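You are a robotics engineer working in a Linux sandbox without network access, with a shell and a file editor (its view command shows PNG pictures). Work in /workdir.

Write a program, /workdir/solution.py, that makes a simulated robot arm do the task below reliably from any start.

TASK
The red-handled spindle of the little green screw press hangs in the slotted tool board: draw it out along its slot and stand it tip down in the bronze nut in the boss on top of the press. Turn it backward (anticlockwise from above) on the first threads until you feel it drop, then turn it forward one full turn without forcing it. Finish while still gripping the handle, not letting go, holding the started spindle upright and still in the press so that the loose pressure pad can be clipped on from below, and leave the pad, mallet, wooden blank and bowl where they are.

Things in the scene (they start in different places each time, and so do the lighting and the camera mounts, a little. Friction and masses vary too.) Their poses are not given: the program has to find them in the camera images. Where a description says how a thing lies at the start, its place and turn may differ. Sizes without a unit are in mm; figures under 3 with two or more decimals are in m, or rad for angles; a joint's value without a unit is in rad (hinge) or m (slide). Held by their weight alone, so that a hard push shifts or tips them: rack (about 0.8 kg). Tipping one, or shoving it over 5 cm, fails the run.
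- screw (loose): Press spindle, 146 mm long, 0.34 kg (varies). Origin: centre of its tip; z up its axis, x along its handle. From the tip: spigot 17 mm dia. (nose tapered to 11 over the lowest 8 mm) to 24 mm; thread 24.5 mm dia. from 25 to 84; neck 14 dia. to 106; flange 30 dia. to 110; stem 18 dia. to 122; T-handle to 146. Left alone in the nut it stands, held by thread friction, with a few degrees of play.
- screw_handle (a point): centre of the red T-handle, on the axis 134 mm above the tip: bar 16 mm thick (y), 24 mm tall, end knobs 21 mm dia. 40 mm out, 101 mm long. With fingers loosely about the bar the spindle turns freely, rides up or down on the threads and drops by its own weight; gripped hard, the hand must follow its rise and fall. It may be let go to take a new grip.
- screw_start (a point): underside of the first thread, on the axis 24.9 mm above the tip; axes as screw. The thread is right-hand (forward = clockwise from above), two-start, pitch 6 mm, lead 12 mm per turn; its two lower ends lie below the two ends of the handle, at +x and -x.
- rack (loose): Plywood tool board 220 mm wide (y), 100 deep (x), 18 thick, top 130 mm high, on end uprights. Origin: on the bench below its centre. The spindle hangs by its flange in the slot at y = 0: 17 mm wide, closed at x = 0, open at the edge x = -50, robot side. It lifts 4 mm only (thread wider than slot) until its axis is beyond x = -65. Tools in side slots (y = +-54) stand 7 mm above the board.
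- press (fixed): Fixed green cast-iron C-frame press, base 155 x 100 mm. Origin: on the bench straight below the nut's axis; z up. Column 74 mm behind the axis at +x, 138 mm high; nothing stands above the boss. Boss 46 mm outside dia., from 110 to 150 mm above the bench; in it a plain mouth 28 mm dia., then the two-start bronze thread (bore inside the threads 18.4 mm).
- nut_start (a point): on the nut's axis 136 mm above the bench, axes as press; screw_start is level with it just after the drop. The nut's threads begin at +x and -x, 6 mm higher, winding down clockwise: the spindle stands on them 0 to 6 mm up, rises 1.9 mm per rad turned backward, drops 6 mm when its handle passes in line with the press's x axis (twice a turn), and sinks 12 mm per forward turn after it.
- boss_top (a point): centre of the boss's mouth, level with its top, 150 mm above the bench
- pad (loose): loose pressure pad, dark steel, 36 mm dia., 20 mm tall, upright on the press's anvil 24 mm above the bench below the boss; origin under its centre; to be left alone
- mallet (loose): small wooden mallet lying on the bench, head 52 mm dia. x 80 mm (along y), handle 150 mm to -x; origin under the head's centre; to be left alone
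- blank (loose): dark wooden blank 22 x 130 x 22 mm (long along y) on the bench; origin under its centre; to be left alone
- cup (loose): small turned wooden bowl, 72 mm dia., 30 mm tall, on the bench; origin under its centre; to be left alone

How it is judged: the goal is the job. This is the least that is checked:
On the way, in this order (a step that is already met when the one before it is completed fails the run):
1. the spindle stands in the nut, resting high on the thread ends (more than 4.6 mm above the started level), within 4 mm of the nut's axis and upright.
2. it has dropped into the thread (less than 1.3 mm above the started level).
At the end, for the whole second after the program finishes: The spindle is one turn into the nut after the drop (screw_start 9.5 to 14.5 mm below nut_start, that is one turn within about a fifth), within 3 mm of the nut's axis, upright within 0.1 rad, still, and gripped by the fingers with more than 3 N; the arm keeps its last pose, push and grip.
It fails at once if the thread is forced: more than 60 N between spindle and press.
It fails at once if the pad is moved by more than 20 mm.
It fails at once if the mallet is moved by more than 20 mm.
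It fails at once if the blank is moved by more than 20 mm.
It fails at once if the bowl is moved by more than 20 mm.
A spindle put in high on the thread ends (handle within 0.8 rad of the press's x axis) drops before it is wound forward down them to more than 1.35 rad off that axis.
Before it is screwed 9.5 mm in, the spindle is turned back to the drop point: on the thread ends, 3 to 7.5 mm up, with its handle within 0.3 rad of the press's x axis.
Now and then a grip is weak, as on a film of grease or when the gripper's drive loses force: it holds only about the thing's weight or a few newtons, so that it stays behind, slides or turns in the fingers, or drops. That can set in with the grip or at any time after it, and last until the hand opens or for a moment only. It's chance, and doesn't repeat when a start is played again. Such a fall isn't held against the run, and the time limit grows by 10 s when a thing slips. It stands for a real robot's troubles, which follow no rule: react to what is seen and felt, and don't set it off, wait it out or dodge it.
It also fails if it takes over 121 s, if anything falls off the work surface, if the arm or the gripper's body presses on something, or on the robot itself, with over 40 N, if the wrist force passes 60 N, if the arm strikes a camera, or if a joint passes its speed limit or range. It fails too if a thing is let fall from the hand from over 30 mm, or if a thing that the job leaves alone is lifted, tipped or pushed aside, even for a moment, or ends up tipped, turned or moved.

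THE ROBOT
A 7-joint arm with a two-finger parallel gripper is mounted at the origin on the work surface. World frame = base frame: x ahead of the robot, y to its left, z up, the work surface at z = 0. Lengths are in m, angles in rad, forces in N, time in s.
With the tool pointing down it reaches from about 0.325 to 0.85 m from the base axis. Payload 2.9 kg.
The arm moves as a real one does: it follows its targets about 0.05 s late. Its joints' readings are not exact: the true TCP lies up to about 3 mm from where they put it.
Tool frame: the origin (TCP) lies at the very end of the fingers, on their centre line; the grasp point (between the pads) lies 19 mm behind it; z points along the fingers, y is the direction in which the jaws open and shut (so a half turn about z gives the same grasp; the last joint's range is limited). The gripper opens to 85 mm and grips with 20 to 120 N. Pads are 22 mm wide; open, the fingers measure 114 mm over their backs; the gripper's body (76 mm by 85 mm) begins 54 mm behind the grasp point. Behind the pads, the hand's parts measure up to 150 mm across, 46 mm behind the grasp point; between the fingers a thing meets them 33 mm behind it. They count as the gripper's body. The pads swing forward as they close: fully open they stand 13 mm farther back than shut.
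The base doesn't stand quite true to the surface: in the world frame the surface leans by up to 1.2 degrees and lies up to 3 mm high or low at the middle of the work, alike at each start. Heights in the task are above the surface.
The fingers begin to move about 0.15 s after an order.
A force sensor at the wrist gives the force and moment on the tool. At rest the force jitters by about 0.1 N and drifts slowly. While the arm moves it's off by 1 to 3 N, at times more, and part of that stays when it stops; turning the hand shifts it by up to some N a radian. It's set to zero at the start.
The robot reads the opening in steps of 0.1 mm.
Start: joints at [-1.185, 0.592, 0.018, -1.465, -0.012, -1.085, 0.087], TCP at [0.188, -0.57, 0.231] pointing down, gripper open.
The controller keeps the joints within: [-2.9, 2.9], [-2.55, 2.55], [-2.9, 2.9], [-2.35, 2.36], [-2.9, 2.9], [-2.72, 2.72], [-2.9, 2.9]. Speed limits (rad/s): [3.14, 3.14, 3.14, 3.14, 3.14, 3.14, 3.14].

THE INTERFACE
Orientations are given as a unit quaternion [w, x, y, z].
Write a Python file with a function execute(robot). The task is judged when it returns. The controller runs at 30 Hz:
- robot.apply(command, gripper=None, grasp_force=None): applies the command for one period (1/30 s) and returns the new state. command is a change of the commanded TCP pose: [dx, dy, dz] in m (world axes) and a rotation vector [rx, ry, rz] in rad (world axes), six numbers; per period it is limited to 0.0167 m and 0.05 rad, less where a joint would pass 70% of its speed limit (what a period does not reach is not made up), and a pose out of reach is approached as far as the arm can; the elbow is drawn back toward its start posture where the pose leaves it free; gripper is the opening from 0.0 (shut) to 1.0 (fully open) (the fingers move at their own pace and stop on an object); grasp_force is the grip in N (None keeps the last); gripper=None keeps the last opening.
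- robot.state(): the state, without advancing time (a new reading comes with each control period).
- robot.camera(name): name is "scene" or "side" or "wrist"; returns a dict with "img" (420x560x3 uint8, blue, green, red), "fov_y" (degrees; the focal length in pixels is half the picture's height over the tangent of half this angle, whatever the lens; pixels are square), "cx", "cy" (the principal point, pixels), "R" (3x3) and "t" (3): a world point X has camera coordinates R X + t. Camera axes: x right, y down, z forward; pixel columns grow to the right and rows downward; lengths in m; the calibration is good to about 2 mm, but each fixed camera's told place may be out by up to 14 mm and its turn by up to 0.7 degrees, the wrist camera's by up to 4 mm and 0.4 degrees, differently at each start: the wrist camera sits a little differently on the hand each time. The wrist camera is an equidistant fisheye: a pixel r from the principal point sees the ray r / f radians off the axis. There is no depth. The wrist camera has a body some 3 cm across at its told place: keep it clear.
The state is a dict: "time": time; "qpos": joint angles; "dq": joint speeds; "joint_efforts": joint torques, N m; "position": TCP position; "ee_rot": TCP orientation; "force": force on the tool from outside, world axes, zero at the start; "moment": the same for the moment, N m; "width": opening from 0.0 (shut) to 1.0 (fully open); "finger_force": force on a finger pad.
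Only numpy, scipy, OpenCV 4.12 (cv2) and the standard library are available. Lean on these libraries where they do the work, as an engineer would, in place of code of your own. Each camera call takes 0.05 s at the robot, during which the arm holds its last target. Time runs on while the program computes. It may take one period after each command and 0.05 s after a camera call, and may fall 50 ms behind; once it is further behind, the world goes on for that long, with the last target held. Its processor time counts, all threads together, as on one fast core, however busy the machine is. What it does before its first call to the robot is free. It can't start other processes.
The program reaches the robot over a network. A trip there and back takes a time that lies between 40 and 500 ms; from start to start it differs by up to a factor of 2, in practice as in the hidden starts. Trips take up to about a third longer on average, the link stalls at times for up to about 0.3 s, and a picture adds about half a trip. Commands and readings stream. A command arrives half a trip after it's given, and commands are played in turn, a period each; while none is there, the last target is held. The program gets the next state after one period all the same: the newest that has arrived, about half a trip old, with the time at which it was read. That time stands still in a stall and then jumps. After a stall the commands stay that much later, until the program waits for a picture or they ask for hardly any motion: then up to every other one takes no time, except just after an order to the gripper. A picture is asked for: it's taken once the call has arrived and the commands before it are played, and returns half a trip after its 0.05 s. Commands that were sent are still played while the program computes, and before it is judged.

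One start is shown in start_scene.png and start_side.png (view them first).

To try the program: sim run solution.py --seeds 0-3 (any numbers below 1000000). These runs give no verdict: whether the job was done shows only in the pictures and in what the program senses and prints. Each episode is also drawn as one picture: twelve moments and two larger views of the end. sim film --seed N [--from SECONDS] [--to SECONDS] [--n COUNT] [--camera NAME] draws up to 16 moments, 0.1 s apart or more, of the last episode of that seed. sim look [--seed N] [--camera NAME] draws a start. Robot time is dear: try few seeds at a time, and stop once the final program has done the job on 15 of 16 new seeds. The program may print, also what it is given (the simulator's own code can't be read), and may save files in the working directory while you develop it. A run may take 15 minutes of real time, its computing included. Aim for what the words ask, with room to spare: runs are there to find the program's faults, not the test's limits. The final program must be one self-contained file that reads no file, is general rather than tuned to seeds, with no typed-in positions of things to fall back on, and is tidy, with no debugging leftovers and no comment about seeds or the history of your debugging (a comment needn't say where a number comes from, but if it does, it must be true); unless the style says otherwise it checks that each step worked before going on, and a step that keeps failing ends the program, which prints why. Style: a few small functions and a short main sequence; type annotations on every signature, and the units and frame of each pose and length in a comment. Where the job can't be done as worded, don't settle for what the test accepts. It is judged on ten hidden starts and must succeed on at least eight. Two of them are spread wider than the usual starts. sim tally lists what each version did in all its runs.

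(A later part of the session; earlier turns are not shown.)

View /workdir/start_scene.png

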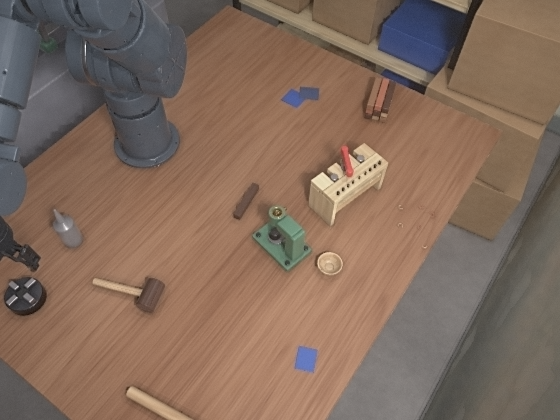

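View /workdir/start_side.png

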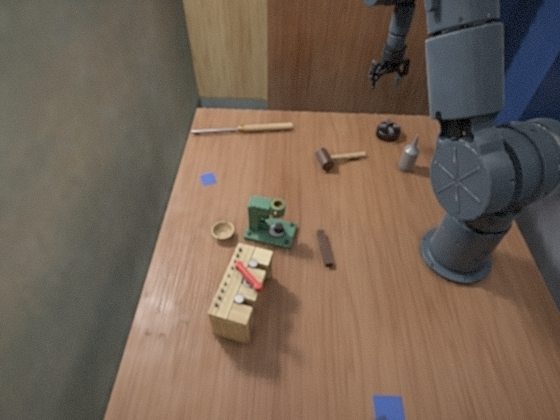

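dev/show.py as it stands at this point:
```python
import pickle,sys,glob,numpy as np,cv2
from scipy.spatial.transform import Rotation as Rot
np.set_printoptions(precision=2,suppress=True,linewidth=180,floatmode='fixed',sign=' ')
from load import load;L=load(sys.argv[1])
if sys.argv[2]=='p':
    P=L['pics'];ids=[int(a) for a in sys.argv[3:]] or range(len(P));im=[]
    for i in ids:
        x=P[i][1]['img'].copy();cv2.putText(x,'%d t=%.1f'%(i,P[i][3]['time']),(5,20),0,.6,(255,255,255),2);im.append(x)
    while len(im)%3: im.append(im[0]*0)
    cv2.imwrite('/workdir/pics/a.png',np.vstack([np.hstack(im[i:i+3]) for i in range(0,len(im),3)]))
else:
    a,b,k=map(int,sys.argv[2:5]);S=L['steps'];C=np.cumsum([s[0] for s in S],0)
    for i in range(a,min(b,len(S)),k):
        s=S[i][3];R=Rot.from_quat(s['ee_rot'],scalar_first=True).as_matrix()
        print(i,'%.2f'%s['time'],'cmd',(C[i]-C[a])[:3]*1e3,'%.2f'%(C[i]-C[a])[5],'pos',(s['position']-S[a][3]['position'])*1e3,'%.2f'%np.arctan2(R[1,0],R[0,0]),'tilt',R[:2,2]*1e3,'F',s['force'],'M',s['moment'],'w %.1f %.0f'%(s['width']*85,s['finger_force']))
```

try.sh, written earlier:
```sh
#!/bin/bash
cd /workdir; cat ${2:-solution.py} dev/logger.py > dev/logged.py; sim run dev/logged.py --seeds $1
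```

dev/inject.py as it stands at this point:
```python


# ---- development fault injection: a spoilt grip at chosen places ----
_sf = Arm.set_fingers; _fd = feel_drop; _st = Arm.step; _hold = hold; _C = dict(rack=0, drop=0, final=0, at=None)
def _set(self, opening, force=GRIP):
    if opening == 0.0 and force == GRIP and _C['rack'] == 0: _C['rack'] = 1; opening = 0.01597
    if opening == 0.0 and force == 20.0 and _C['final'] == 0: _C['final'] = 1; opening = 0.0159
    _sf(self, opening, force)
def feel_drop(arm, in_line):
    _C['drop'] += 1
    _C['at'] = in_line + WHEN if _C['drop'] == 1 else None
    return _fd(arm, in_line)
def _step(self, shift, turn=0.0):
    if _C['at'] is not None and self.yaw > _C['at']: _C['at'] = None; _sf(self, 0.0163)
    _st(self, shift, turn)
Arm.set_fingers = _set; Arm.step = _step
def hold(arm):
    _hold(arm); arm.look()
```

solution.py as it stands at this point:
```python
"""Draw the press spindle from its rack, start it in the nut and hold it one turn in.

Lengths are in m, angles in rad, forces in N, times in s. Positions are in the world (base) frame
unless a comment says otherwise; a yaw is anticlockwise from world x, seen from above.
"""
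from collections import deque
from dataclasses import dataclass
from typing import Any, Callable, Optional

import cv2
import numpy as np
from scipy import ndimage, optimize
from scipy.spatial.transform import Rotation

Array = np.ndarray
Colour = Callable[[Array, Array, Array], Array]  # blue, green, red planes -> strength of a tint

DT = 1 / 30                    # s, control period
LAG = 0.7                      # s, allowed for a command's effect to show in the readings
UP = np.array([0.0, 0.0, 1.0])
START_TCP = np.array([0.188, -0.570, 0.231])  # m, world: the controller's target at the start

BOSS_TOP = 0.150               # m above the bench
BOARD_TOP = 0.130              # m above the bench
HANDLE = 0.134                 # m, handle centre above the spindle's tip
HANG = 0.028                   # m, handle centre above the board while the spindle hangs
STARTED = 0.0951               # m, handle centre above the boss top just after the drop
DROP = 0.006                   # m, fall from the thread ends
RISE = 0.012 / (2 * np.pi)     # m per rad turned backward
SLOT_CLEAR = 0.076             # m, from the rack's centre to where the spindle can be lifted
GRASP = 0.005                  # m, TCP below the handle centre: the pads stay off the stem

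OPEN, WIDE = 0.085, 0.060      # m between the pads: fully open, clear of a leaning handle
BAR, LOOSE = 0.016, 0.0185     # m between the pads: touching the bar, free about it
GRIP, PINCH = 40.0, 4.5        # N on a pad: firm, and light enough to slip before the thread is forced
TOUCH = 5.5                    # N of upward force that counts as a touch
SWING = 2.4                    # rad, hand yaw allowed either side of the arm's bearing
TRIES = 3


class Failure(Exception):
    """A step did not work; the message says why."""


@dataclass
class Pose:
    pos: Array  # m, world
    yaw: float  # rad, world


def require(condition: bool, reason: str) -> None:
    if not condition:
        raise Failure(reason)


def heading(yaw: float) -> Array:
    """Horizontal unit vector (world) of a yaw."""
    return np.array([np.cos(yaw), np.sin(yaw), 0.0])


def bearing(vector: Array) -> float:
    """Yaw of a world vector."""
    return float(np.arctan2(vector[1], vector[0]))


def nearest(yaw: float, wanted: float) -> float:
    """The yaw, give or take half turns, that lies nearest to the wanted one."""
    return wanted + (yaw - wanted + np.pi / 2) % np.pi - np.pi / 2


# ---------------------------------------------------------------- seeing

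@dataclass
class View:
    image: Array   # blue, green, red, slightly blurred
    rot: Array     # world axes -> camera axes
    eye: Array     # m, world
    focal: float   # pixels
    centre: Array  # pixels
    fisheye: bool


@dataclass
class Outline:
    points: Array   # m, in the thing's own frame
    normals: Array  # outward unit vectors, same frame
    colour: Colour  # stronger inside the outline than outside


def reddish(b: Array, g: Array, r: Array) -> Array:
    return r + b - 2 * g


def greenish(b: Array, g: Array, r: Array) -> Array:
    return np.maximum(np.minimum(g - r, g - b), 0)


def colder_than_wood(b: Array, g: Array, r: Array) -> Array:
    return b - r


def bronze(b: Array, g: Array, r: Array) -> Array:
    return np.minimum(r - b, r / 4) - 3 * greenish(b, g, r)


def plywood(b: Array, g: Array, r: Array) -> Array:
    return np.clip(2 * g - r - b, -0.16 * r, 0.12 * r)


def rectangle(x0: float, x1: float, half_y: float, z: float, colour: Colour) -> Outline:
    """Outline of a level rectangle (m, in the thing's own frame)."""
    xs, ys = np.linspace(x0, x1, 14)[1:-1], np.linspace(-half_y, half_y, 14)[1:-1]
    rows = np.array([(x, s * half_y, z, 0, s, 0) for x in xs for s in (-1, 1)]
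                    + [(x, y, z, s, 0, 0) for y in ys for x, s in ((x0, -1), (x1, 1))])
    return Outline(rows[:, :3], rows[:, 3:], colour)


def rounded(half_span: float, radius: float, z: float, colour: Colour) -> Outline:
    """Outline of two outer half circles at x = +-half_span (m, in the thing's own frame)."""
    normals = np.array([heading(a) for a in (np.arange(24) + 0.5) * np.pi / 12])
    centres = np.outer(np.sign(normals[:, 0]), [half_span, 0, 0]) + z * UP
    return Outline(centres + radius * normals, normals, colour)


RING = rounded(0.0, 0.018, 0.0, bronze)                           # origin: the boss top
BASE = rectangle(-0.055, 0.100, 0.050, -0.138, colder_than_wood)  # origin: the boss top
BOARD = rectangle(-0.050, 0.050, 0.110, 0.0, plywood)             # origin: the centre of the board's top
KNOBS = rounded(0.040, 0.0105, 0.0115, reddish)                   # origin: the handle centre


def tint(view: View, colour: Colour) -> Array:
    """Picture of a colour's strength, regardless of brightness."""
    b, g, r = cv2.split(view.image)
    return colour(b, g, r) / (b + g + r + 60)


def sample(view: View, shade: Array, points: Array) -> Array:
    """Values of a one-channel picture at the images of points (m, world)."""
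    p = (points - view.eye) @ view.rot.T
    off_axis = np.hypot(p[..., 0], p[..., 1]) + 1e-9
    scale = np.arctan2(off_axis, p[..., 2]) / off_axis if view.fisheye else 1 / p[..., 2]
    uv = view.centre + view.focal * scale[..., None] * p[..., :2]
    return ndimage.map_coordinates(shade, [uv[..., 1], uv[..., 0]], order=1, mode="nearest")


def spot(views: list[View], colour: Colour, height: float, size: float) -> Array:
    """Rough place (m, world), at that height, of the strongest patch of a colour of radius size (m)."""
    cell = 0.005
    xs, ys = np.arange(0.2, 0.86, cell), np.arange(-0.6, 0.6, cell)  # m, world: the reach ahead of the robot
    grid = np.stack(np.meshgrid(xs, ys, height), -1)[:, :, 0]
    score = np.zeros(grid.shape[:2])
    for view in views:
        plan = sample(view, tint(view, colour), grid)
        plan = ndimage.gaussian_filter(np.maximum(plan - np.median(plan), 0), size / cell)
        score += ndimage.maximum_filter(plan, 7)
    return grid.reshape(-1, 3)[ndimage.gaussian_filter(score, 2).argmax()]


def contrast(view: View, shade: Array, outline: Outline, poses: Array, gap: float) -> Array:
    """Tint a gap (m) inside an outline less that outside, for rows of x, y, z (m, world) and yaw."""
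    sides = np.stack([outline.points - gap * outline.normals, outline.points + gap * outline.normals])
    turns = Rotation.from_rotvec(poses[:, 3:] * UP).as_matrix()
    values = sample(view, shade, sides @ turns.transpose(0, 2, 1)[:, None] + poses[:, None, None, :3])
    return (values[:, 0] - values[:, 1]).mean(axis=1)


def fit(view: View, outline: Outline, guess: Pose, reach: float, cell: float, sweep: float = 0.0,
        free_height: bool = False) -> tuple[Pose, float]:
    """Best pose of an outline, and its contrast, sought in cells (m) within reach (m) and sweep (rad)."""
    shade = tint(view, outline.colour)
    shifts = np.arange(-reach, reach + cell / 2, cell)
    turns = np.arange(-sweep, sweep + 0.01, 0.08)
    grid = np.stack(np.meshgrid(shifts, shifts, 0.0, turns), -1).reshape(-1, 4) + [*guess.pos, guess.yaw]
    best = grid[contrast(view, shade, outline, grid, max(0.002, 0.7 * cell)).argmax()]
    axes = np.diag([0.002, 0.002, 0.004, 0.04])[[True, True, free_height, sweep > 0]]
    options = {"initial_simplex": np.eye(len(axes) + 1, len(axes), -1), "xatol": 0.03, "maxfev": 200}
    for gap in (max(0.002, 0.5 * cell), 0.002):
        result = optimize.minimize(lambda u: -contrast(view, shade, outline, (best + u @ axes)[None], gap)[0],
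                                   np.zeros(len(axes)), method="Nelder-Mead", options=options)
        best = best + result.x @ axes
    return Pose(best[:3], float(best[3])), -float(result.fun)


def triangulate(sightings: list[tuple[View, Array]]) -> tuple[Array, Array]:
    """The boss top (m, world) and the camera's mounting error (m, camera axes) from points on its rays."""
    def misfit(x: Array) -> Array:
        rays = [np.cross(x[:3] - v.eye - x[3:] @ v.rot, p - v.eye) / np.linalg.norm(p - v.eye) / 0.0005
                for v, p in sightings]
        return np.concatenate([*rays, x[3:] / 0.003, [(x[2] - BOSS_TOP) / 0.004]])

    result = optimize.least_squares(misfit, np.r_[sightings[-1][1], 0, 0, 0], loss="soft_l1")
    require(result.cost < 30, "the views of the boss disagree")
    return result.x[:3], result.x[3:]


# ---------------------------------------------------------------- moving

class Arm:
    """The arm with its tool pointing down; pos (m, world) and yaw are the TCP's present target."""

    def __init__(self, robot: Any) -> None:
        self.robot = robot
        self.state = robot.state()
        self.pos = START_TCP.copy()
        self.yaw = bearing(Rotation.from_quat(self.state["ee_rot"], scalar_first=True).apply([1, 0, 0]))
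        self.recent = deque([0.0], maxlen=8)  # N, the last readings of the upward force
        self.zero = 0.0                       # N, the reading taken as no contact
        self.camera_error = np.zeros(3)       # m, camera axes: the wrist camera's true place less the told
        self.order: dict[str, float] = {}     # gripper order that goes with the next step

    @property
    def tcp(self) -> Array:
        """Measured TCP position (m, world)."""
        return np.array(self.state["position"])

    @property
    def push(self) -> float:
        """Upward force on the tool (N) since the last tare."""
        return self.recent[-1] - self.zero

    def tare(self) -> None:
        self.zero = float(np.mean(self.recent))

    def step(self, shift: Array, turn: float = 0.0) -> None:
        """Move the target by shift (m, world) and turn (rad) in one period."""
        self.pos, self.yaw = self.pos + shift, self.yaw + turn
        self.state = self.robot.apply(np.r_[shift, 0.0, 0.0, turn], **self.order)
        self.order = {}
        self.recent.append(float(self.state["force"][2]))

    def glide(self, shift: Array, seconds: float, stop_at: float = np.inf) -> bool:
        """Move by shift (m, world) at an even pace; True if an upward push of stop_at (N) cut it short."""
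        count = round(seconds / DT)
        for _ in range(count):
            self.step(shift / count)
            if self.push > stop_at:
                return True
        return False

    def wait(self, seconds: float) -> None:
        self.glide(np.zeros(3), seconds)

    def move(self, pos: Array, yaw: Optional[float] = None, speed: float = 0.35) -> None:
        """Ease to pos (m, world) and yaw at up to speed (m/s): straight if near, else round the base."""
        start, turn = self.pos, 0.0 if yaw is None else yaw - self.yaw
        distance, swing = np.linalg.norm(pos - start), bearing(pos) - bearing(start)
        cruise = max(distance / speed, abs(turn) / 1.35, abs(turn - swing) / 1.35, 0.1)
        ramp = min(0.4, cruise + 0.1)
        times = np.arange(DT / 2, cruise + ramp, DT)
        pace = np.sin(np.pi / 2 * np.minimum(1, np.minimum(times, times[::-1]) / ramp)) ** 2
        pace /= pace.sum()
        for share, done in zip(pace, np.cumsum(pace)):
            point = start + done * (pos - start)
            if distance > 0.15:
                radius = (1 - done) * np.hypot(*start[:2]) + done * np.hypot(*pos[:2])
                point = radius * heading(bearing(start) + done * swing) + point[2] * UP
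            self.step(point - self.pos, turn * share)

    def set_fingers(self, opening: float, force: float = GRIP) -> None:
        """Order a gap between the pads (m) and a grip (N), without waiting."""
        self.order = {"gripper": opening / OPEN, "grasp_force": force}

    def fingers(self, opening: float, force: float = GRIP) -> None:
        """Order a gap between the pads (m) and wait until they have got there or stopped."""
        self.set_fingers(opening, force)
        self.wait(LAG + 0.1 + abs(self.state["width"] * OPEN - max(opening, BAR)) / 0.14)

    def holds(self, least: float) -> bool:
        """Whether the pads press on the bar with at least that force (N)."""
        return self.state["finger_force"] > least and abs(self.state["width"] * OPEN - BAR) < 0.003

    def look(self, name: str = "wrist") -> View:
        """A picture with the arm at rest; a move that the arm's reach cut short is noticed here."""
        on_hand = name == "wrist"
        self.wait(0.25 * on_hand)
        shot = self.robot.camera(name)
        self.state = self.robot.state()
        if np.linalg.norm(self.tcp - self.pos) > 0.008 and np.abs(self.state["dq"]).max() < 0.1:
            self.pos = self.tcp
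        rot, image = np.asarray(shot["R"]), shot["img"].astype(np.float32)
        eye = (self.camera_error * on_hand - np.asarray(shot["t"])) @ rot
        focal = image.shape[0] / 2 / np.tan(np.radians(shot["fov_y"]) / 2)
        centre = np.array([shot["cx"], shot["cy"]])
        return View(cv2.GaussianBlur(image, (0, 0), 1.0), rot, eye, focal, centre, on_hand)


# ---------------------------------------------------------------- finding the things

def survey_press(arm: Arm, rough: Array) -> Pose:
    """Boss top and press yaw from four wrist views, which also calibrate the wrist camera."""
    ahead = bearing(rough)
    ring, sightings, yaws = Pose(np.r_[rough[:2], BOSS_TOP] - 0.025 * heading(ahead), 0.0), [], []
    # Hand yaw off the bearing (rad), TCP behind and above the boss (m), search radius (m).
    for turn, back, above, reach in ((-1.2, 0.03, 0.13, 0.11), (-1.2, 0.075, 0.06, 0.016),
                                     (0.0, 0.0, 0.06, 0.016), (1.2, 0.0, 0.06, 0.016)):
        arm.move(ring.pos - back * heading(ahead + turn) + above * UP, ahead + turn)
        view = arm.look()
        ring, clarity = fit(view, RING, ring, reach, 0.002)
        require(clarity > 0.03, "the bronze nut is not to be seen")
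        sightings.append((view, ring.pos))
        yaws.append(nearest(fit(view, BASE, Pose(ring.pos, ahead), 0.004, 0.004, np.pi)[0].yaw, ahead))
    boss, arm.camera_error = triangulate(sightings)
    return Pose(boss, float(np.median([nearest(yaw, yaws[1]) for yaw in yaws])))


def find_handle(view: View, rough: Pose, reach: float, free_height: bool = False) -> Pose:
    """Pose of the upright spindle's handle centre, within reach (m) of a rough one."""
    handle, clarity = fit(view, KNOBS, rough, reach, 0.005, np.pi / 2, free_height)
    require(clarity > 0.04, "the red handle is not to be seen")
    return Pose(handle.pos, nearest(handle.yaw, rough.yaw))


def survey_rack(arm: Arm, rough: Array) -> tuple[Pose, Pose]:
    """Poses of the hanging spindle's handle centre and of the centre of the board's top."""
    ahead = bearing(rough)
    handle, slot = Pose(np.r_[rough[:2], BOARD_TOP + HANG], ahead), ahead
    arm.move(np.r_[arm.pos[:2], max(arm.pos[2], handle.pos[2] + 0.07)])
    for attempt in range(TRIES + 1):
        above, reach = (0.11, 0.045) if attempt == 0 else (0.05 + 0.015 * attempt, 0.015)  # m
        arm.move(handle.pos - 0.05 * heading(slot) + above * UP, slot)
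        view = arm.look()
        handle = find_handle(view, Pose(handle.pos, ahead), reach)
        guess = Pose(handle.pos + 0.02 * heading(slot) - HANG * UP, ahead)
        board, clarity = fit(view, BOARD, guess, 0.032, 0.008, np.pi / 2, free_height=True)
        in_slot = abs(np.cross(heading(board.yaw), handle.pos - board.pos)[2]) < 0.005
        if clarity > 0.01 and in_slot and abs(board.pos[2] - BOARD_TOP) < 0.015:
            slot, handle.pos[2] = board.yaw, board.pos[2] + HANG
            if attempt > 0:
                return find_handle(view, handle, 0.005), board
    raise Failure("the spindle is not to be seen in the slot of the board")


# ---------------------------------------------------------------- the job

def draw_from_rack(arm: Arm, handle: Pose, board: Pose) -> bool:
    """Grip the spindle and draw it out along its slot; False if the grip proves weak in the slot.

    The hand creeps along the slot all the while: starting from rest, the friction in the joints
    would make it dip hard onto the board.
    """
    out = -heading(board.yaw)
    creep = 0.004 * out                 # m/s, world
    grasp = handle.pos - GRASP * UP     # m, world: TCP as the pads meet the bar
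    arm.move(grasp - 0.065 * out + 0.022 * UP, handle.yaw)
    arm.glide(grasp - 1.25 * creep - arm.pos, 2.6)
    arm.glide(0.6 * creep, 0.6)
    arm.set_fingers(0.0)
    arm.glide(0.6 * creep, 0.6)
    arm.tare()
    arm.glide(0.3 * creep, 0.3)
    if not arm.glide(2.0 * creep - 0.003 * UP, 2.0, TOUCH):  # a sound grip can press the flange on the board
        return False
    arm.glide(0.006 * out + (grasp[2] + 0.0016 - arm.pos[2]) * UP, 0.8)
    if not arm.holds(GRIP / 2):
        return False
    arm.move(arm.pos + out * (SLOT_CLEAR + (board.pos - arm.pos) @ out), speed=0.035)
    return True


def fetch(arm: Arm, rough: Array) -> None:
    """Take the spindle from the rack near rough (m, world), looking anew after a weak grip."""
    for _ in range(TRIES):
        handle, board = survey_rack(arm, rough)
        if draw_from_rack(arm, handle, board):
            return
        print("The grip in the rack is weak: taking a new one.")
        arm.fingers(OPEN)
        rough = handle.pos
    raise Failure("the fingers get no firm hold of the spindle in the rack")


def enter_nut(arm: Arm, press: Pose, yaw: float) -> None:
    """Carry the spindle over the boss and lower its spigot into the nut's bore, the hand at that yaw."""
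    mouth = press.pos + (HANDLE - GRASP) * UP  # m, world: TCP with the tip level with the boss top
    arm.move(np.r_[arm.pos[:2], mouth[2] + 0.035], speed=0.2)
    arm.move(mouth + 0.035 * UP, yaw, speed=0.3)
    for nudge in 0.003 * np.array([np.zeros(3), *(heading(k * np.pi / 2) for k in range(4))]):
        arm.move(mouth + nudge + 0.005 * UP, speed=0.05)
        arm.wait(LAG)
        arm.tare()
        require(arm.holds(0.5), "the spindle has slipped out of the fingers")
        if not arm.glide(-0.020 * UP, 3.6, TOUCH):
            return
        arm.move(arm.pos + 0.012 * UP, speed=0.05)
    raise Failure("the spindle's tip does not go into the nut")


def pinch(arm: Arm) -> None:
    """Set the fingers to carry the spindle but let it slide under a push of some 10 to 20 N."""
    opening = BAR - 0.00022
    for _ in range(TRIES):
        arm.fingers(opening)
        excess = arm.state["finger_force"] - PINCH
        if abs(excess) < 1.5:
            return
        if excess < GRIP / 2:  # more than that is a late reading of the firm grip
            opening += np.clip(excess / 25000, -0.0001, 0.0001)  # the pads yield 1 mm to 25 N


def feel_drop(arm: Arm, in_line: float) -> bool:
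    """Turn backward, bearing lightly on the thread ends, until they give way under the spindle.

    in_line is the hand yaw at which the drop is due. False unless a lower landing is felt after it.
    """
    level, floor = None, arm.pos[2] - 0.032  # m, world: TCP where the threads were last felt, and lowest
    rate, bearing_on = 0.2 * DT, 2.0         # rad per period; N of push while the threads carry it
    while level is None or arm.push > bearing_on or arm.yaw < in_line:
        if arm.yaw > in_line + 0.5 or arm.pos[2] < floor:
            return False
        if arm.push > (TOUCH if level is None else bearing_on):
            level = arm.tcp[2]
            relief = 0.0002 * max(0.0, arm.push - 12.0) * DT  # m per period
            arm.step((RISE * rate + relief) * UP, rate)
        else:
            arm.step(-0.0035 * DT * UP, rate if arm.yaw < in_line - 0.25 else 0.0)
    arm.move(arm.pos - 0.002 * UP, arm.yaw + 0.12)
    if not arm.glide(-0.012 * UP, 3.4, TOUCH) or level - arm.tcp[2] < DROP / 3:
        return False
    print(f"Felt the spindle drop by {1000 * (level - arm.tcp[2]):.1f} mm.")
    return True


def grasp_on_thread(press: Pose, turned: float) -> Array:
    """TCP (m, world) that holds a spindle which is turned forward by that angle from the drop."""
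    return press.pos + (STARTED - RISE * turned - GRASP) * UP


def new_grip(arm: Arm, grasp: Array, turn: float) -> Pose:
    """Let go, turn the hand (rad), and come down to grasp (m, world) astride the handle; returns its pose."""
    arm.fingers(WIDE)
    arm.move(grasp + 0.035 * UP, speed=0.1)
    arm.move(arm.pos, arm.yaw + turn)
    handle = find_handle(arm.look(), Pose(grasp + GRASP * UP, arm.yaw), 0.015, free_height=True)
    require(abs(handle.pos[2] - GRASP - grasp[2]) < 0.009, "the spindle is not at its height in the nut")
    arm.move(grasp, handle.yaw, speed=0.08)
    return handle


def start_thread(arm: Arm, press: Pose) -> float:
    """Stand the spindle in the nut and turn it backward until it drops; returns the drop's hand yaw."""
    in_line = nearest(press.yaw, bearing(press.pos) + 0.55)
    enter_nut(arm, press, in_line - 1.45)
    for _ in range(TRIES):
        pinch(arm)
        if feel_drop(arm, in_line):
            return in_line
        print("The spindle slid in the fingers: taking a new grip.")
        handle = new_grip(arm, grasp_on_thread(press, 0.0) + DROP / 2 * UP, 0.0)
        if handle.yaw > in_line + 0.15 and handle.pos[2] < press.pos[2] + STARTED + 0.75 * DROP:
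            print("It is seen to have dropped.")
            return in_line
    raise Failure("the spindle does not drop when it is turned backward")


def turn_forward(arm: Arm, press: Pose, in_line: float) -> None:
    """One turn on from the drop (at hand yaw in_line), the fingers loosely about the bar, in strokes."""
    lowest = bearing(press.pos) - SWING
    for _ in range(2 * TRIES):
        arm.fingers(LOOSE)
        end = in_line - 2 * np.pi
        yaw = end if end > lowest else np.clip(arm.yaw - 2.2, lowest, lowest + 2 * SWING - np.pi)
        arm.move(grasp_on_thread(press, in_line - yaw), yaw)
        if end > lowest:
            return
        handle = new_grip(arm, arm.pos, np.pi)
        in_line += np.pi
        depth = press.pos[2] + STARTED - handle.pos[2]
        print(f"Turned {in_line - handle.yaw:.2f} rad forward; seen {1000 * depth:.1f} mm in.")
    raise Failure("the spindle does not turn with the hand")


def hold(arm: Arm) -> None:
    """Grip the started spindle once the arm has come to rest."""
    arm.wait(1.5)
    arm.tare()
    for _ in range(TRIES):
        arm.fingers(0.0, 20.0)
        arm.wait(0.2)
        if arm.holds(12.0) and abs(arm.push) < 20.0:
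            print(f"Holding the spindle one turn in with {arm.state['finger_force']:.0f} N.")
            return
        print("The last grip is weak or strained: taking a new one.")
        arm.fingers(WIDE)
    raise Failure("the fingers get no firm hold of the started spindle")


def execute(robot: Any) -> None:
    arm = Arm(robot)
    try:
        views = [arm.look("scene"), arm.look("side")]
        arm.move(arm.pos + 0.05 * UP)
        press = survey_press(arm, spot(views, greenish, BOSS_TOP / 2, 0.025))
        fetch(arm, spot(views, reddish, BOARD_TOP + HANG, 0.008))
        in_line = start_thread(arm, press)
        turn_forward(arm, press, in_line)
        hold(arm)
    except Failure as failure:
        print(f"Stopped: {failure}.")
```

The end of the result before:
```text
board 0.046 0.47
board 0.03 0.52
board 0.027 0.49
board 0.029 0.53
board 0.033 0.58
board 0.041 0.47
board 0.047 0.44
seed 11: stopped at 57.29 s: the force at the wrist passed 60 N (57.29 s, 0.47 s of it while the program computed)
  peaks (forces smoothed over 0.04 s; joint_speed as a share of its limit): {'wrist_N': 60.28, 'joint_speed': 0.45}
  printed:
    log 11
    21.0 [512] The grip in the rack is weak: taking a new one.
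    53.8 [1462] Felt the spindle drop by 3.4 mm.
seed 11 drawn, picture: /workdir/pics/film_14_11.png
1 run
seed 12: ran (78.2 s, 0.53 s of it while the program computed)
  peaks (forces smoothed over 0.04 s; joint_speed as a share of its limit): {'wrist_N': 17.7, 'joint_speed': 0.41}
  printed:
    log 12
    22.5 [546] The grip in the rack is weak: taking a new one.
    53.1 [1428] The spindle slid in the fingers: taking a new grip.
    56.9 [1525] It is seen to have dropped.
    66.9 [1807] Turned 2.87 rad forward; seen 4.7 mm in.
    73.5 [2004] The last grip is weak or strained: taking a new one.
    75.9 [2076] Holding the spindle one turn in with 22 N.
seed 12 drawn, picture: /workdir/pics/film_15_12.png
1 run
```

```bash
cd /workdir; python3 dev/show.py 11 1100 1580 8; python3 dev/show.py 11 1540 1580 2; sim film --seed 11 --from 42 --to 57.3 --n 8 --camera wrist
```

```text
1100 41.80 cmd [ 0.00  0.00  0.00] 0.00 pos [ 0.00  0.00  0.00] -2.11 tilt [-0.03 -0.00] F [-0.50 -0.27 -2.71] M [ 0.01 -0.01 -0.01] w 14.9 42
1108 42.07 cmd [ 0.00  0.00 -1.48] 0.00 pos [ 0.00  0.01 -1.48] -2.11 tilt [-0.03  0.00] F [-0.16  0.45 -2.48] M [-0.00 -0.00 -0.00] w 14.9 42
1116 42.34 cmd [ 0.00  0.00 -2.96] 0.00 pos [ 0.00  0.01 -3.01] -2.11 tilt [-0.03  0.01] F [-0.35 -0.23 -2.42] M [ 0.01 -0.01 -0.00] w 14.9 42
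1124 42.60 cmd [ 0.00  0.00 -4.44] 0.00 pos [ 0.00  0.01 -4.45] -2.11 tilt [-0.04  0.00] F [-0.01 -0.52 -2.52] M [ 0.02  0.01 -0.01] w 14.9 42
1132 42.88 cmd [ 0.00  0.00 -5.93] 0.00 pos [ 0.00  0.01 -5.98] -2.11 tilt [-0.03  0.01] F [-0.30 -0.14 -2.46] M [ 0.01  0.00  0.01] w 14.9 42
1140 43.15 cmd [ 0.00  0.00 -7.41] 0.00 pos [-0.00  0.01 -7.51] -2.11 tilt [-0.04  0.01] F [-0.24 -0.21 -3.00] M [ 0.02 -0.01  0.00] w 14.9 42
1148 43.41 cmd [ 0.00  0.00 -7.78] 0.00 pos [ 0.00  0.01 -8.94] -2.11 tilt [-0.03  0.01] F [-0.46 -0.45 -2.83] M [ 0.00 -0.01 -0.01] w 14.9 42
1156 43.67 cmd [ 0.00  0.00 -7.78] 0.00 pos [ -0.05   0.03 -10.26] -2.11 tilt [-0.22  0.09] F [-0.65 -0.65 -2.71] M [ 0.01 -0.00  0.00] w 14.9 42
1164 43.94 cmd [ 0.00  0.00 -7.78] 0.00 pos [ -0.19   0.11 -10.58] -2.11 tilt [-0.95  0.45] F [-0.53 -0.26 -3.04] M [ 0.02  0.01 -0.01] w 15.8 6
1172 44.21 cmd [ 0.00  0.00 -8.48] 0.04 pos [-0.06  0.04 -9.77] -2.11 tilt [ 0.13 -0.06] F [-0.12 -0.12 -2.73] M [ 0.02  0.00 -0.01] w 15.8 6
1180 44.47 cmd [ 0.00  0.00 -9.41] 0.09 pos [ -0.22   0.09 -10.47] -2.10 tilt [-1.07  0.26] F [-0.98  0.30 -2.25] M [ 0.04  0.06 -0.00] w 15.8 6
1188 44.75 cmd [  0.00   0.00 -10.34] 0.15 pos [  0.12  -0.12 -10.98] -2.04 tilt [ 0.65 -0.30] F [ 0.45  0.34 -2.50] M [-0.00  0.00  0.00] w 15.8 6
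1196 45.02 cmd [  0.00   0.00 -11.28] 0.20 pos [  0.01  -0.02 -12.20] -1.99 tilt [ 0.03 -0.02] F [-0.39 -0.47 -2.66] M [ 0.02 -0.01  0.00] w 15.8 6
1204 45.27 cmd [  0.00   0.00 -12.21] 0.25 pos [  0.01  -0.01 -13.09] -1.93 tilt [ 0.01 -0.02] F [-0.52 -0.43 -2.44] M [ 0.01  0.00 -0.01] w 15.8 6
1212 45.55 cmd [  0.00   0.00 -12.50] 0.31 pos [  0.15  -0.16 -13.68] -1.88 tilt [ 0.57 -0.44] F [ 0.00 -0.89  2.24] M [-0.00 -0.01 -0.03] w 16.3 1
1220 45.80 cmd [  0.00   0.00 -12.40] 0.36 pos [  0.25  -0.26 -14.40] -1.83 tilt [ 0.82 -0.65] F [-0.48 -0.60  4.29] M [-0.01  0.00 -0.04] w 16.3 2
1228 46.07 cmd [  0.00   0.00 -12.29] 0.41 pos [ -0.14   0.12 -14.96] -1.78 tilt [-0.48  0.28] F [ 0.10  0.14  2.08] M [ 0.01 -0.01 -0.03] w 16.3 1
1236 46.34 cmd [  0.00   0.00 -12.19] 0.47 pos [ -0.20   0.14 -14.85] -1.72 tilt [-0.66  0.32] F [-0.41 -0.27  1.40] M [ 0.00 -0.02 -0.03] w 16.3 1
1244 46.61 cmd [  0.00   0.00 -12.09] 0.52 pos [ -0.23   0.12 -14.69] -1.67 tilt [-0.70  0.29] F [-0.07 -0.00  0.64] M [ 0.01  0.01 -0.01] w 16.3 1
1252 46.88 cmd [  0.00   0.00 -12.12] 0.57 pos [ -0.25   0.11 -14.55] -1.61 tilt [-0.74  0.27] F [-0.44 -0.19 -0.43] M [-0.00 -0.00 -0.02] w 16.3 1
1260 47.13 cmd [  0.00   0.00 -12.15] 0.63 pos [  0.51  -0.16 -14.41] -1.56 tilt [ 1.39 -0.45] F [-0.29 -0.25 -0.27] M [-0.01  0.02 -0.01] w 16.3 1
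1268 47.40 cmd [  0.00   0.00 -12.04] 0.68 pos [  0.39  -0.16 -14.41] -1.51 tilt [ 1.08 -0.47] F [-0.82 -0.62  1.11] M [-0.00  0.02 -0.01] w 16.3 1
1276 47.65 cmd [  0.00   0.00 -11.94] 0.73 pos [  0.40  -0.16 -14.30] -1.46 tilt [ 1.13 -0.49] F [ 0.05  0.47  0.96] M [-0.00 -0.01 -0.01] w 16.3 1
1284 47.94 cmd [  0.00   0.00 -11.84] 0.79 pos [  0.38  -0.14 -14.25] -1.40 tilt [ 1.05 -0.41] F [ 0.21  0.14  1.50] M [-0.01 -0.01 -0.02] w 16.3 1
1292 48.22 cmd [  0.00   0.00 -11.74] 0.84 pos [  0.40  -0.09 -14.17] -1.35 tilt [ 1.06 -0.35] F [ 0.30 -0.11  1.40] M [ 0.02 -0.00 -0.01] w 16.3 1
1300 48.48 cmd [  0.00   0.00 -11.64] 0.89 pos [  0.39  -0.11 -14.10] -1.29 tilt [ 1.05 -0.36] F [-0.17  0.02  2.06] M [ 0.01 -0.00 -0.03] w 16.3 1
1308 48.74 cmd [  0.00   0.00 -11.53] 0.95 pos [  0.41  -0.12 -14.01] -1.24 tilt [ 1.12 -0.38] F [-0.45 -0.65  1.97] M [ 0.02  0.00 -0.02] w 16.3 1
1316 48.98 cmd [  0.00   0.00 -11.43] 1.00 pos [  0.44  -0.12 -13.92] -1.19 tilt [ 1.19 -0.39] F [-0.64 -0.46  1.90] M [ 0.04  0.01 -0.01] w 16.3 1
1324 49.26 cmd [  0.00   0.00 -11.33] 1.05 pos [  0.49  -0.13 -13.81] -1.14 tilt [ 1.33 -0.44] F [-0.32  0.02  2.63] M [ 0.03 -0.02 -0.01] w 16.3 1
1332 49.55 cmd [  0.00   0.00 -11.23] 1.11 pos [  0.53  -0.16 -13.69] -1.08 tilt [ 1.46 -0.50] F [-0.41 -0.52  2.61] M [ 0.01 -0.00 -0.02] w 16.3 1
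1340 49.80 cmd [  0.00   0.00 -11.13] 1.16 pos [  0.55  -0.17 -13.61] -1.03 tilt [ 1.51 -0.51] F [-0.84 -0.16  1.92] M [ 0.02  0.03 -0.04] w 16.3 1
1348 50.07 cmd [  0.00   0.00 -11.02] 1.21 pos [ -0.27   0.11 -13.52] -0.98 tilt [-0.76  0.20] F [-0.59 -0.23  2.27] M [ 0.02  0.04 -0.04] w 16.3 1
1356 50.33 cmd [  0.00   0.00 -10.92] 1.27 pos [ -0.21   0.10 -13.43] -0.92 tilt [-0.64  0.18] F [-0.24 -0.60  2.41] M [ 0.00 -0.01 -0.03] w 16.3 1
1364 50.62 cmd [  0.00   0.00 -10.82] 1.32 pos [ -0.16   0.07 -13.33] -0.87 tilt [-0.50  0.12] F [-0.32  0.16  1.97] M [ 0.02  0.01 -0.03] w 16.3 1
1372 50.87 cmd [  0.00   0.00 -10.72] 1.37 pos [ -0.11   0.06 -13.23] -0.82 tilt [-0.35  0.08] F [-0.66 -0.54  2.24] M [ 0.02  0.01 -0.03] w 16.3 1
1380 51.12 cmd [  0.00   0.00 -10.62] 1.43 pos [ -0.06   0.04 -13.13] -0.77 tilt [-0.19  0.03] F [-0.08 -0.18  1.46] M [ 0.01 -0.00 -0.03] w 16.3 1
1388 51.42 cmd [  0.00   0.00 -10.52] 1.48 pos [  0.01   0.02 -13.02] -0.71 tilt [-0.02 -0.03] F [-0.41 -0.39  1.91] M [ 0.03  0.02 -0.02] w 16.3 1
1396 51.67 cmd [  0.00   0.00 -10.41] 1.53 pos [  0.02   0.00 -12.95] -0.65 tilt [ 0.05 -0.05] F [-0.74  0.40  1.27] M [ 0.02  0.04 -0.03] w 16.3 1
1404 51.94 cmd [  0.00   0.00 -10.31] 1.59 pos [  0.08   0.01 -12.87] -0.60 tilt [ 0.19 -0.05] F [-0.67  0.21  0.73] M [ 0.01  0.09 -0.02] w 16.3 1
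1412 52.20 cmd [  0.00   0.00 -10.21] 1.64 pos [  0.21   0.06 -12.82] -0.55 tilt [ 0.44  0.01] F [ 0.10  0.13 -0.61] M [ 0.00  0.00  0.00] w 16.3 0
1420 52.48 cmd [  0.00   0.00 -12.20] 1.76 pos [  0.32  -0.07 -12.58] -0.49 tilt [ 0.83 -0.28] F [-0.30 -0.14 -0.50] M [ 0.02  0.00  0.00] w 16.3 0
1428 52.73 cmd [  0.00   0.00 -13.03] 1.76 pos [  0.35  -0.00 -12.59] -0.44 tilt [ 0.88 -0.15] F [ 0.46 -0.58  0.37] M [ 0.02 -0.02 -0.01] w 16.3 0
1436 53.02 cmd [  0.00   0.00 -13.97] 1.76 pos [ -1.67   0.60 -14.77] -0.34 tilt [-4.63  1.35] F [-0.28  0.34 -0.02] M [ 0.03 -0.01  0.01] w 16.3 0
1444 53.27 cmd [  0.00   0.00 -14.92] 1.76 pos [ -4.88  -1.44 -14.23] -0.35 tilt [-6.75 -0.98] F [-0.36 -0.50  0.01] M [ 0.03 -0.01  0.00] w 16.3 0
1452 53.52 cmd [  0.00   0.00 -15.86] 1.76 pos [ -1.08  -0.10 -14.38] -0.35 tilt [ 0.45 -1.63] F [-0.73 -0.04  0.08] M [ 0.02 -0.01  0.01] w 16.3 0
1460 53.58 cmd [  0.00   0.00 -16.80] 1.76 pos [ -0.99   0.07 -15.44] -0.35 tilt [-0.40 -0.89] F [-0.56  0.04  0.10] M [ 0.01  0.00  0.01] w 16.3 0
1468 54.08 cmd [  0.00   0.00 -16.92] 1.76 pos [  0.23  -0.37 -16.16] -0.35 tilt [ 1.33 -2.23] F [-0.16  0.75  9.82] M [ 0.26  0.04 -0.00] w 16.3 5
1476 54.35 cmd [  0.00   0.00 -16.92] 1.76 pos [  0.82  -0.60 -16.42] -0.35 tilt [ 2.90 -2.60] F [-0.83  1.66 17.97] M [ 0.52  0.09  0.01] w 16.3 9
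1484 54.61 cmd [  0.00   0.00 -16.92] 1.76 pos [  0.96  -0.68 -16.58] -0.35 tilt [ 3.41 -2.76] F [-0.96  1.38 16.81] M [ 0.48  0.12 -0.01] w 18.6 8
1492 54.88 cmd [  0.00   0.00 -17.53] 1.69 pos [  1.09  -0.71 -16.59] -0.35 tilt [ 3.73 -2.84] F [-0.96  1.42 16.80] M [ 0.49  0.12 -0.00] w 18.6 8
1500 55.13 cmd [  0.00   0.00 -20.29] 1.36 pos [  1.19  -0.74 -16.59] -0.35 tilt [ 4.01 -2.92] F [-1.08  1.42 16.79] M [ 0.48  0.14 -0.00] w 18.6 8
1508 55.41 cmd [  0.00   0.00 -23.29] 1.00 pos [  1.18  -0.77 -16.76] -0.43 tilt [ 4.72 -2.82] F [-1.08  0.57 18.54] M [ 0.58  0.14  0.05] w 18.6 9
1516 55.67 cmd [  0.00   0.00 -26.29] 0.64 pos [  2.31  -1.15 -17.88] -0.76 tilt [ 7.18 -4.27] F [  0.46   2.54  31.28] M [ 0.94 -0.09  0.14] w 18.6 15
1524 55.95 cmd [  0.00   0.00 -29.29] 0.28 pos [  3.48  -1.77 -19.17] -1.13 tilt [10.23 -6.13] F [-0.90  3.54 41.10] M [ 1.04 -0.35  0.20] w 18.6 21
1532 56.21 cmd [  0.00   0.00 -32.29] -0.08 pos [  3.59  -4.05 -20.98] -1.48 tilt [11.60 -9.94] F [-0.36 -1.17 44.44] M [-0.19 -0.59  0.17] w 18.6 22
1540 56.48 cmd [  0.00   0.00 -34.88] -0.39 pos [  4.75  -4.86 -22.37] -1.84 tilt [ 14.80 -12.13] F [-0.68  0.46 53.09] M [-0.22 -0.70  0.22] w 18.6 26
1548 56.73 cmd [  0.00   0.00 -35.29] -0.44 pos [  4.66  -5.02 -25.79] -2.19 tilt [ 14.50 -12.09] F [ 1.13 -0.73 38.36] M [-0.26 -0.15  0.01] w 18.6 18
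1556 57.02 cmd [  0.00   0.00 -35.29] -0.44 pos [  3.94  -5.68 -29.25] -2.50 tilt [ 11.79 -13.58] F [-1.49 -1.31 51.05] M [-0.96 -0.12  0.34] w 18.6 30
1540 56.48 cmd [ 0.00  0.00  0.00] 0.00 pos [ 0.00  0.00  0.00] -1.84 tilt [ 14.80 -12.13] F [-0.68  0.46 53.09] M [-0.22 -0.70  0.22] w 18.6 26
1542 56.53 cmd [ 0.00  0.00 -0.28] -0.03 pos [ 0.31 -0.32 -0.26] -1.92 tilt [ 15.72 -12.92] F [-0.20 -0.68 54.45] M [-0.35 -0.83  0.20] w 18.6 27
1544 56.60 cmd [ 0.00  0.00 -0.39] -0.05 pos [ 0.62 -0.67 -0.55] -2.01 tilt [ 16.60 -13.76] F [-1.31  0.05 57.19] M [-0.60 -0.87  0.15] w 18.6 28
1546 56.68 cmd [ 0.00  0.00 -0.41] -0.05 pos [-0.01 -0.51 -2.05] -2.12 tilt [ 15.35 -13.16] F [ 0.43 -4.13 25.83] M [-0.45  0.08  0.08] w 18.6 12
1548 56.73 cmd [ 0.00  0.00 -0.41] -0.05 pos [-0.09 -0.16 -3.42] -2.19 tilt [ 14.50 -12.09] F [ 1.13 -0.73 38.36] M [-0.26 -0.15  0.01] w 18.6 18
1550 56.81 cmd [ 0.00  0.00 -0.41] -0.05 pos [-0.65  0.46 -5.60] -2.29 tilt [ 12.32 -11.13] F [-0.83 -2.57 45.35] M [-1.02 -0.33  0.20] w 18.6 26
1552 56.88 cmd [ 0.00  0.00 -0.41] -0.05 pos [-1.11 -0.36 -6.23] -2.38 tilt [ 11.73 -12.26] F [-2.47 -2.30 45.54] M [-0.86 -0.19  0.38] w 18.6 28
1554 56.92 cmd [ 0.00  0.00 -0.41] -0.05 pos [-0.90 -0.51 -6.46] -2.42 tilt [ 11.95 -12.72] F [-2.92 -1.79 47.73] M [-0.90 -0.20  0.39] w 18.6 29
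1556 57.02 cmd [ 0.00  0.00 -0.41] -0.05 pos [-0.81 -0.82 -6.87] -2.50 tilt [ 11.79 -13.58] F [-1.49 -1.31 51.05] M [-0.96 -0.12  0.34] w 18.6 30
1558 57.08 cmd [ 0.00  0.00 -0.41] -0.05 pos [-0.94 -0.88 -6.97] -2.53 tilt [ 11.60 -13.48] F [-1.88 -2.72 48.89] M [-1.00 -0.13  0.29] w 18.6 28
1560 57.14 cmd [ 0.00  0.00 -0.41] -0.05 pos [-0.99 -0.88 -7.03] -2.54 tilt [ 11.37 -13.48] F [-2.44 -3.04 48.64] M [-1.16  0.00  0.23] w 18.6 28
picture: /workdir/pics/part_0_11.png
```

```bash
cd /workdir; python3 - <<'E'
s=open('solution.py').read()
def rep(a,b):
    global s
    assert s.count(a)==1,a
    s=s.replace(a,b)
rep('''TOUCH = 5.5                    # N of upward force that counts as a touch
''','''TOUCH, JAM = 5.5, 30.0         # N of upward force that counts as a touch, and as too hard a push
''')
rep('''speed: float = 0.35) -> None:
        """Ease to pos (m, world) and yaw at up to speed (m/s): straight if near, else round the base."""
''','''speed: float = 0.35,
             stop_at: float = np.inf) -> bool:
        """Ease to pos (m, world) and yaw at up to speed (m/s): straight if near, else round the base.

        True if an upward push of stop_at (N) cut it short.
        """
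''')
rep('''            self.step(point - self.pos, turn * share)
''','''            self.step(point - self.pos, turn * share)
            if self.push > stop_at:
                return True
        return False
''')
a=s.index("def feel_drop");b=s.index("def hold(")
s=s[:a]+'''def grasp_on_thread(press: Pose, turned: float) -> Array:
    """TCP (m, world) that holds a spindle which is turned forward by that angle from the drop."""
    return press.pos + (STARTED - RISE * turned - GRASP) * UP


def feel_drop(arm: Arm, press: Pose, in_line: float) -> bool:
    """Turn backward, bearing lightly on the thread ends, until they give way under the spindle.

    in_line is the hand yaw at which the drop is due. False if the thread ends before it, or the
    landing after it, are not felt where they should be: the spindle has slid in the fingers.
    """
    high = grasp_on_thread(press, 0.0)[2] + DROP  # m, world: TCP just before the drop
    level = None                                  # m, world: TCP where the threads were last felt
    rate, carried = 0.2 * DT, 2.0                 # rad per period; N of push while the threads carry it
    while level is None or arm.push > carried or arm.yaw < in_line:
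        if arm.yaw > in_line + 0.5 or arm.pos[2] < high - 0.008 or arm.push > JAM:
            return False
        if arm.push > (TOUCH if level is None else carried):
            level = arm.tcp[2]
            if level > high + 0.005:
                return False
            relief = 0.0002 * max(0.0, arm.push - 12.0) * DT  # m per period
            arm.step((RISE * rate + relief) * UP, rate)
        else:
            arm.step(-0.0035 * DT * UP, rate if arm.yaw < in_line - 0.25 else 0.0)
    arm.move(arm.pos - 0.002 * UP, arm.yaw + 0.12)
    if not (arm.glide(-0.012 * UP, 3.4, TOUCH) and DROP / 3 < level - arm.tcp[2] < 1.5 * DROP):
        return False
    print(f"Felt the spindle drop by {1000 * (level - arm.tcp[2]):.1f} mm.")
    return True


def new_grip(arm: Arm, grasp: Array, turn: float) -> Pose:
    """Let go, turn the hand (rad), and come down to grasp (m, world) astride the handle; returns its pose."""
    arm.fingers(WIDE)
    arm.move(grasp + 0.035 * UP, speed=0.1)
    arm.move(arm.pos, arm.yaw + turn)
    handle = find_handle(arm.look(), Pose(grasp + GRASP * UP, arm.yaw), 0.015, free_height=True)
    require(abs(handle.pos[2] - GRASP - grasp[2]) < 0.009, "the spindle is not at its height in the nut")
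    arm.move(arm.pos, handle.yaw)
    arm.move(grasp, speed=0.08)
    return handle


def start_thread(arm: Arm, press: Pose) -> float:
    """Stand the spindle in the nut and turn it backward until it drops; returns the drop's hand yaw."""
    in_line = nearest(press.yaw, bearing(press.pos) + 0.55)
    grasp = grasp_on_thread(press, 0.0) + 0.75 * DROP * UP  # m, world: TCP for a spindle on the thread ends
    enter_nut(arm, press, in_line - 1.45)
    pinch(arm)
    for _ in range(TRIES):
        if feel_drop(arm, press, in_line):
            return in_line
        print("The spindle slid in the fingers: taking a new grip.")
        handle = new_grip(arm, grasp, 0.0)
        if handle.yaw > in_line + 0.15 and handle.pos[2] - GRASP < grasp[2]:
            print("It is seen to have dropped.")
            return in_line
        bar = heading(handle.yaw)  # left alone the spindle leans: pinch its middle and draw it upright
        arm.move(grasp + ((handle.pos - grasp) @ bar) * bar)
        pinch(arm)
        arm.move(grasp, speed=0.02)
    raise Failure("the spindle does not drop when it is turned backward")


def turn_forward(arm: Arm, press: Pose, in_line: float) -> None:
    """One turn on from the drop (at hand yaw in_line), the fingers loosely about the bar, in strokes."""
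    lowest = bearing(press.pos) - SWING
    for _ in range(2 * TRIES):
        arm.fingers(LOOSE)
        end = in_line - 2 * np.pi
        yaw = end if end > lowest else np.clip(arm.yaw - 2.2, lowest, lowest + 2 * SWING - np.pi)
        jammed = arm.move(grasp_on_thread(press, in_line - yaw), yaw, stop_at=JAM / 2)
        if end > lowest and not jammed:
            return
        turn = 0.0 if jammed else np.pi
        handle = new_grip(arm, grasp_on_thread(press, in_line - arm.yaw), turn)
        in_line += turn
        depth = press.pos[2] + STARTED - handle.pos[2]
        print(f"Turned {in_line - handle.yaw:.2f} rad forward; seen {1000 * depth:.1f} mm in.")
    raise Failure("the spindle does not turn with the hand")


'''+s[b:]
rep('''    arm.wait(1.5)
    arm.tare()
''','''    arm.wait(1.5)
''')
open('solution.py','w').write(s)
E
sed -i 's/def feel_drop(arm, in_line)/def feel_drop(arm, press, in_line)/; s/_fd(arm, in_line)/_fd(arm, press, in_line)/; s/rack=0,/rack=1,/; s/final=0,/final=1,/' dev/inject.py
(cat solution.py dev/inject.py; echo "WHEN=-1.3") > dev/inj1.py; dev/try.sh 11 dev/inj1.py;  dev/try.sh 13 dev/inj1.py
```

```text
seed 11: ran (76.31 s, 0.28 s of it while the program computed)
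  peaks (forces smoothed over 0.04 s; joint_speed as a share of its limit): {'wrist_N': 10.63, 'joint_speed': 0.41}
  printed:
    log 13
    32.4 [855] The spindle slid in the fingers: taking a new grip.
    49.2 [1345] Felt the spindle drop by 4.0 mm.
    58.7 [1610] Turned 1.86 rad forward; seen -0.3 mm in.
    68.4 [1883] Turned 4.05 rad forward; seen 8.3 mm in.
    74.1 [2054] Holding the spindle one turn in with 25 N.
seed 11 drawn, picture: /workdir/pics/film_16_11.png
1 run
seed 13: ran (73.38 s, 0.31 s of it while the program computed)
  peaks (forces smoothed over 0.04 s; joint_speed as a share of its limit): {'wrist_N': 9.87, 'joint_speed': 0.42}
  printed:
    log 14
    32.5 [874] The spindle slid in the fingers: taking a new grip.
    46.8 [1290] Felt the spindle drop by 4.8 mm.
    56.0 [1553] Turned 1.81 rad forward; seen 2.7 mm in.
    65.5 [1826] Turned 4.05 rad forward; seen 7.0 mm in.
    71.2 [1997] Holding the spindle one turn in with 21 N.
seed 13 drawn, picture: /workdir/pics/film_17_13.png
1 run
```

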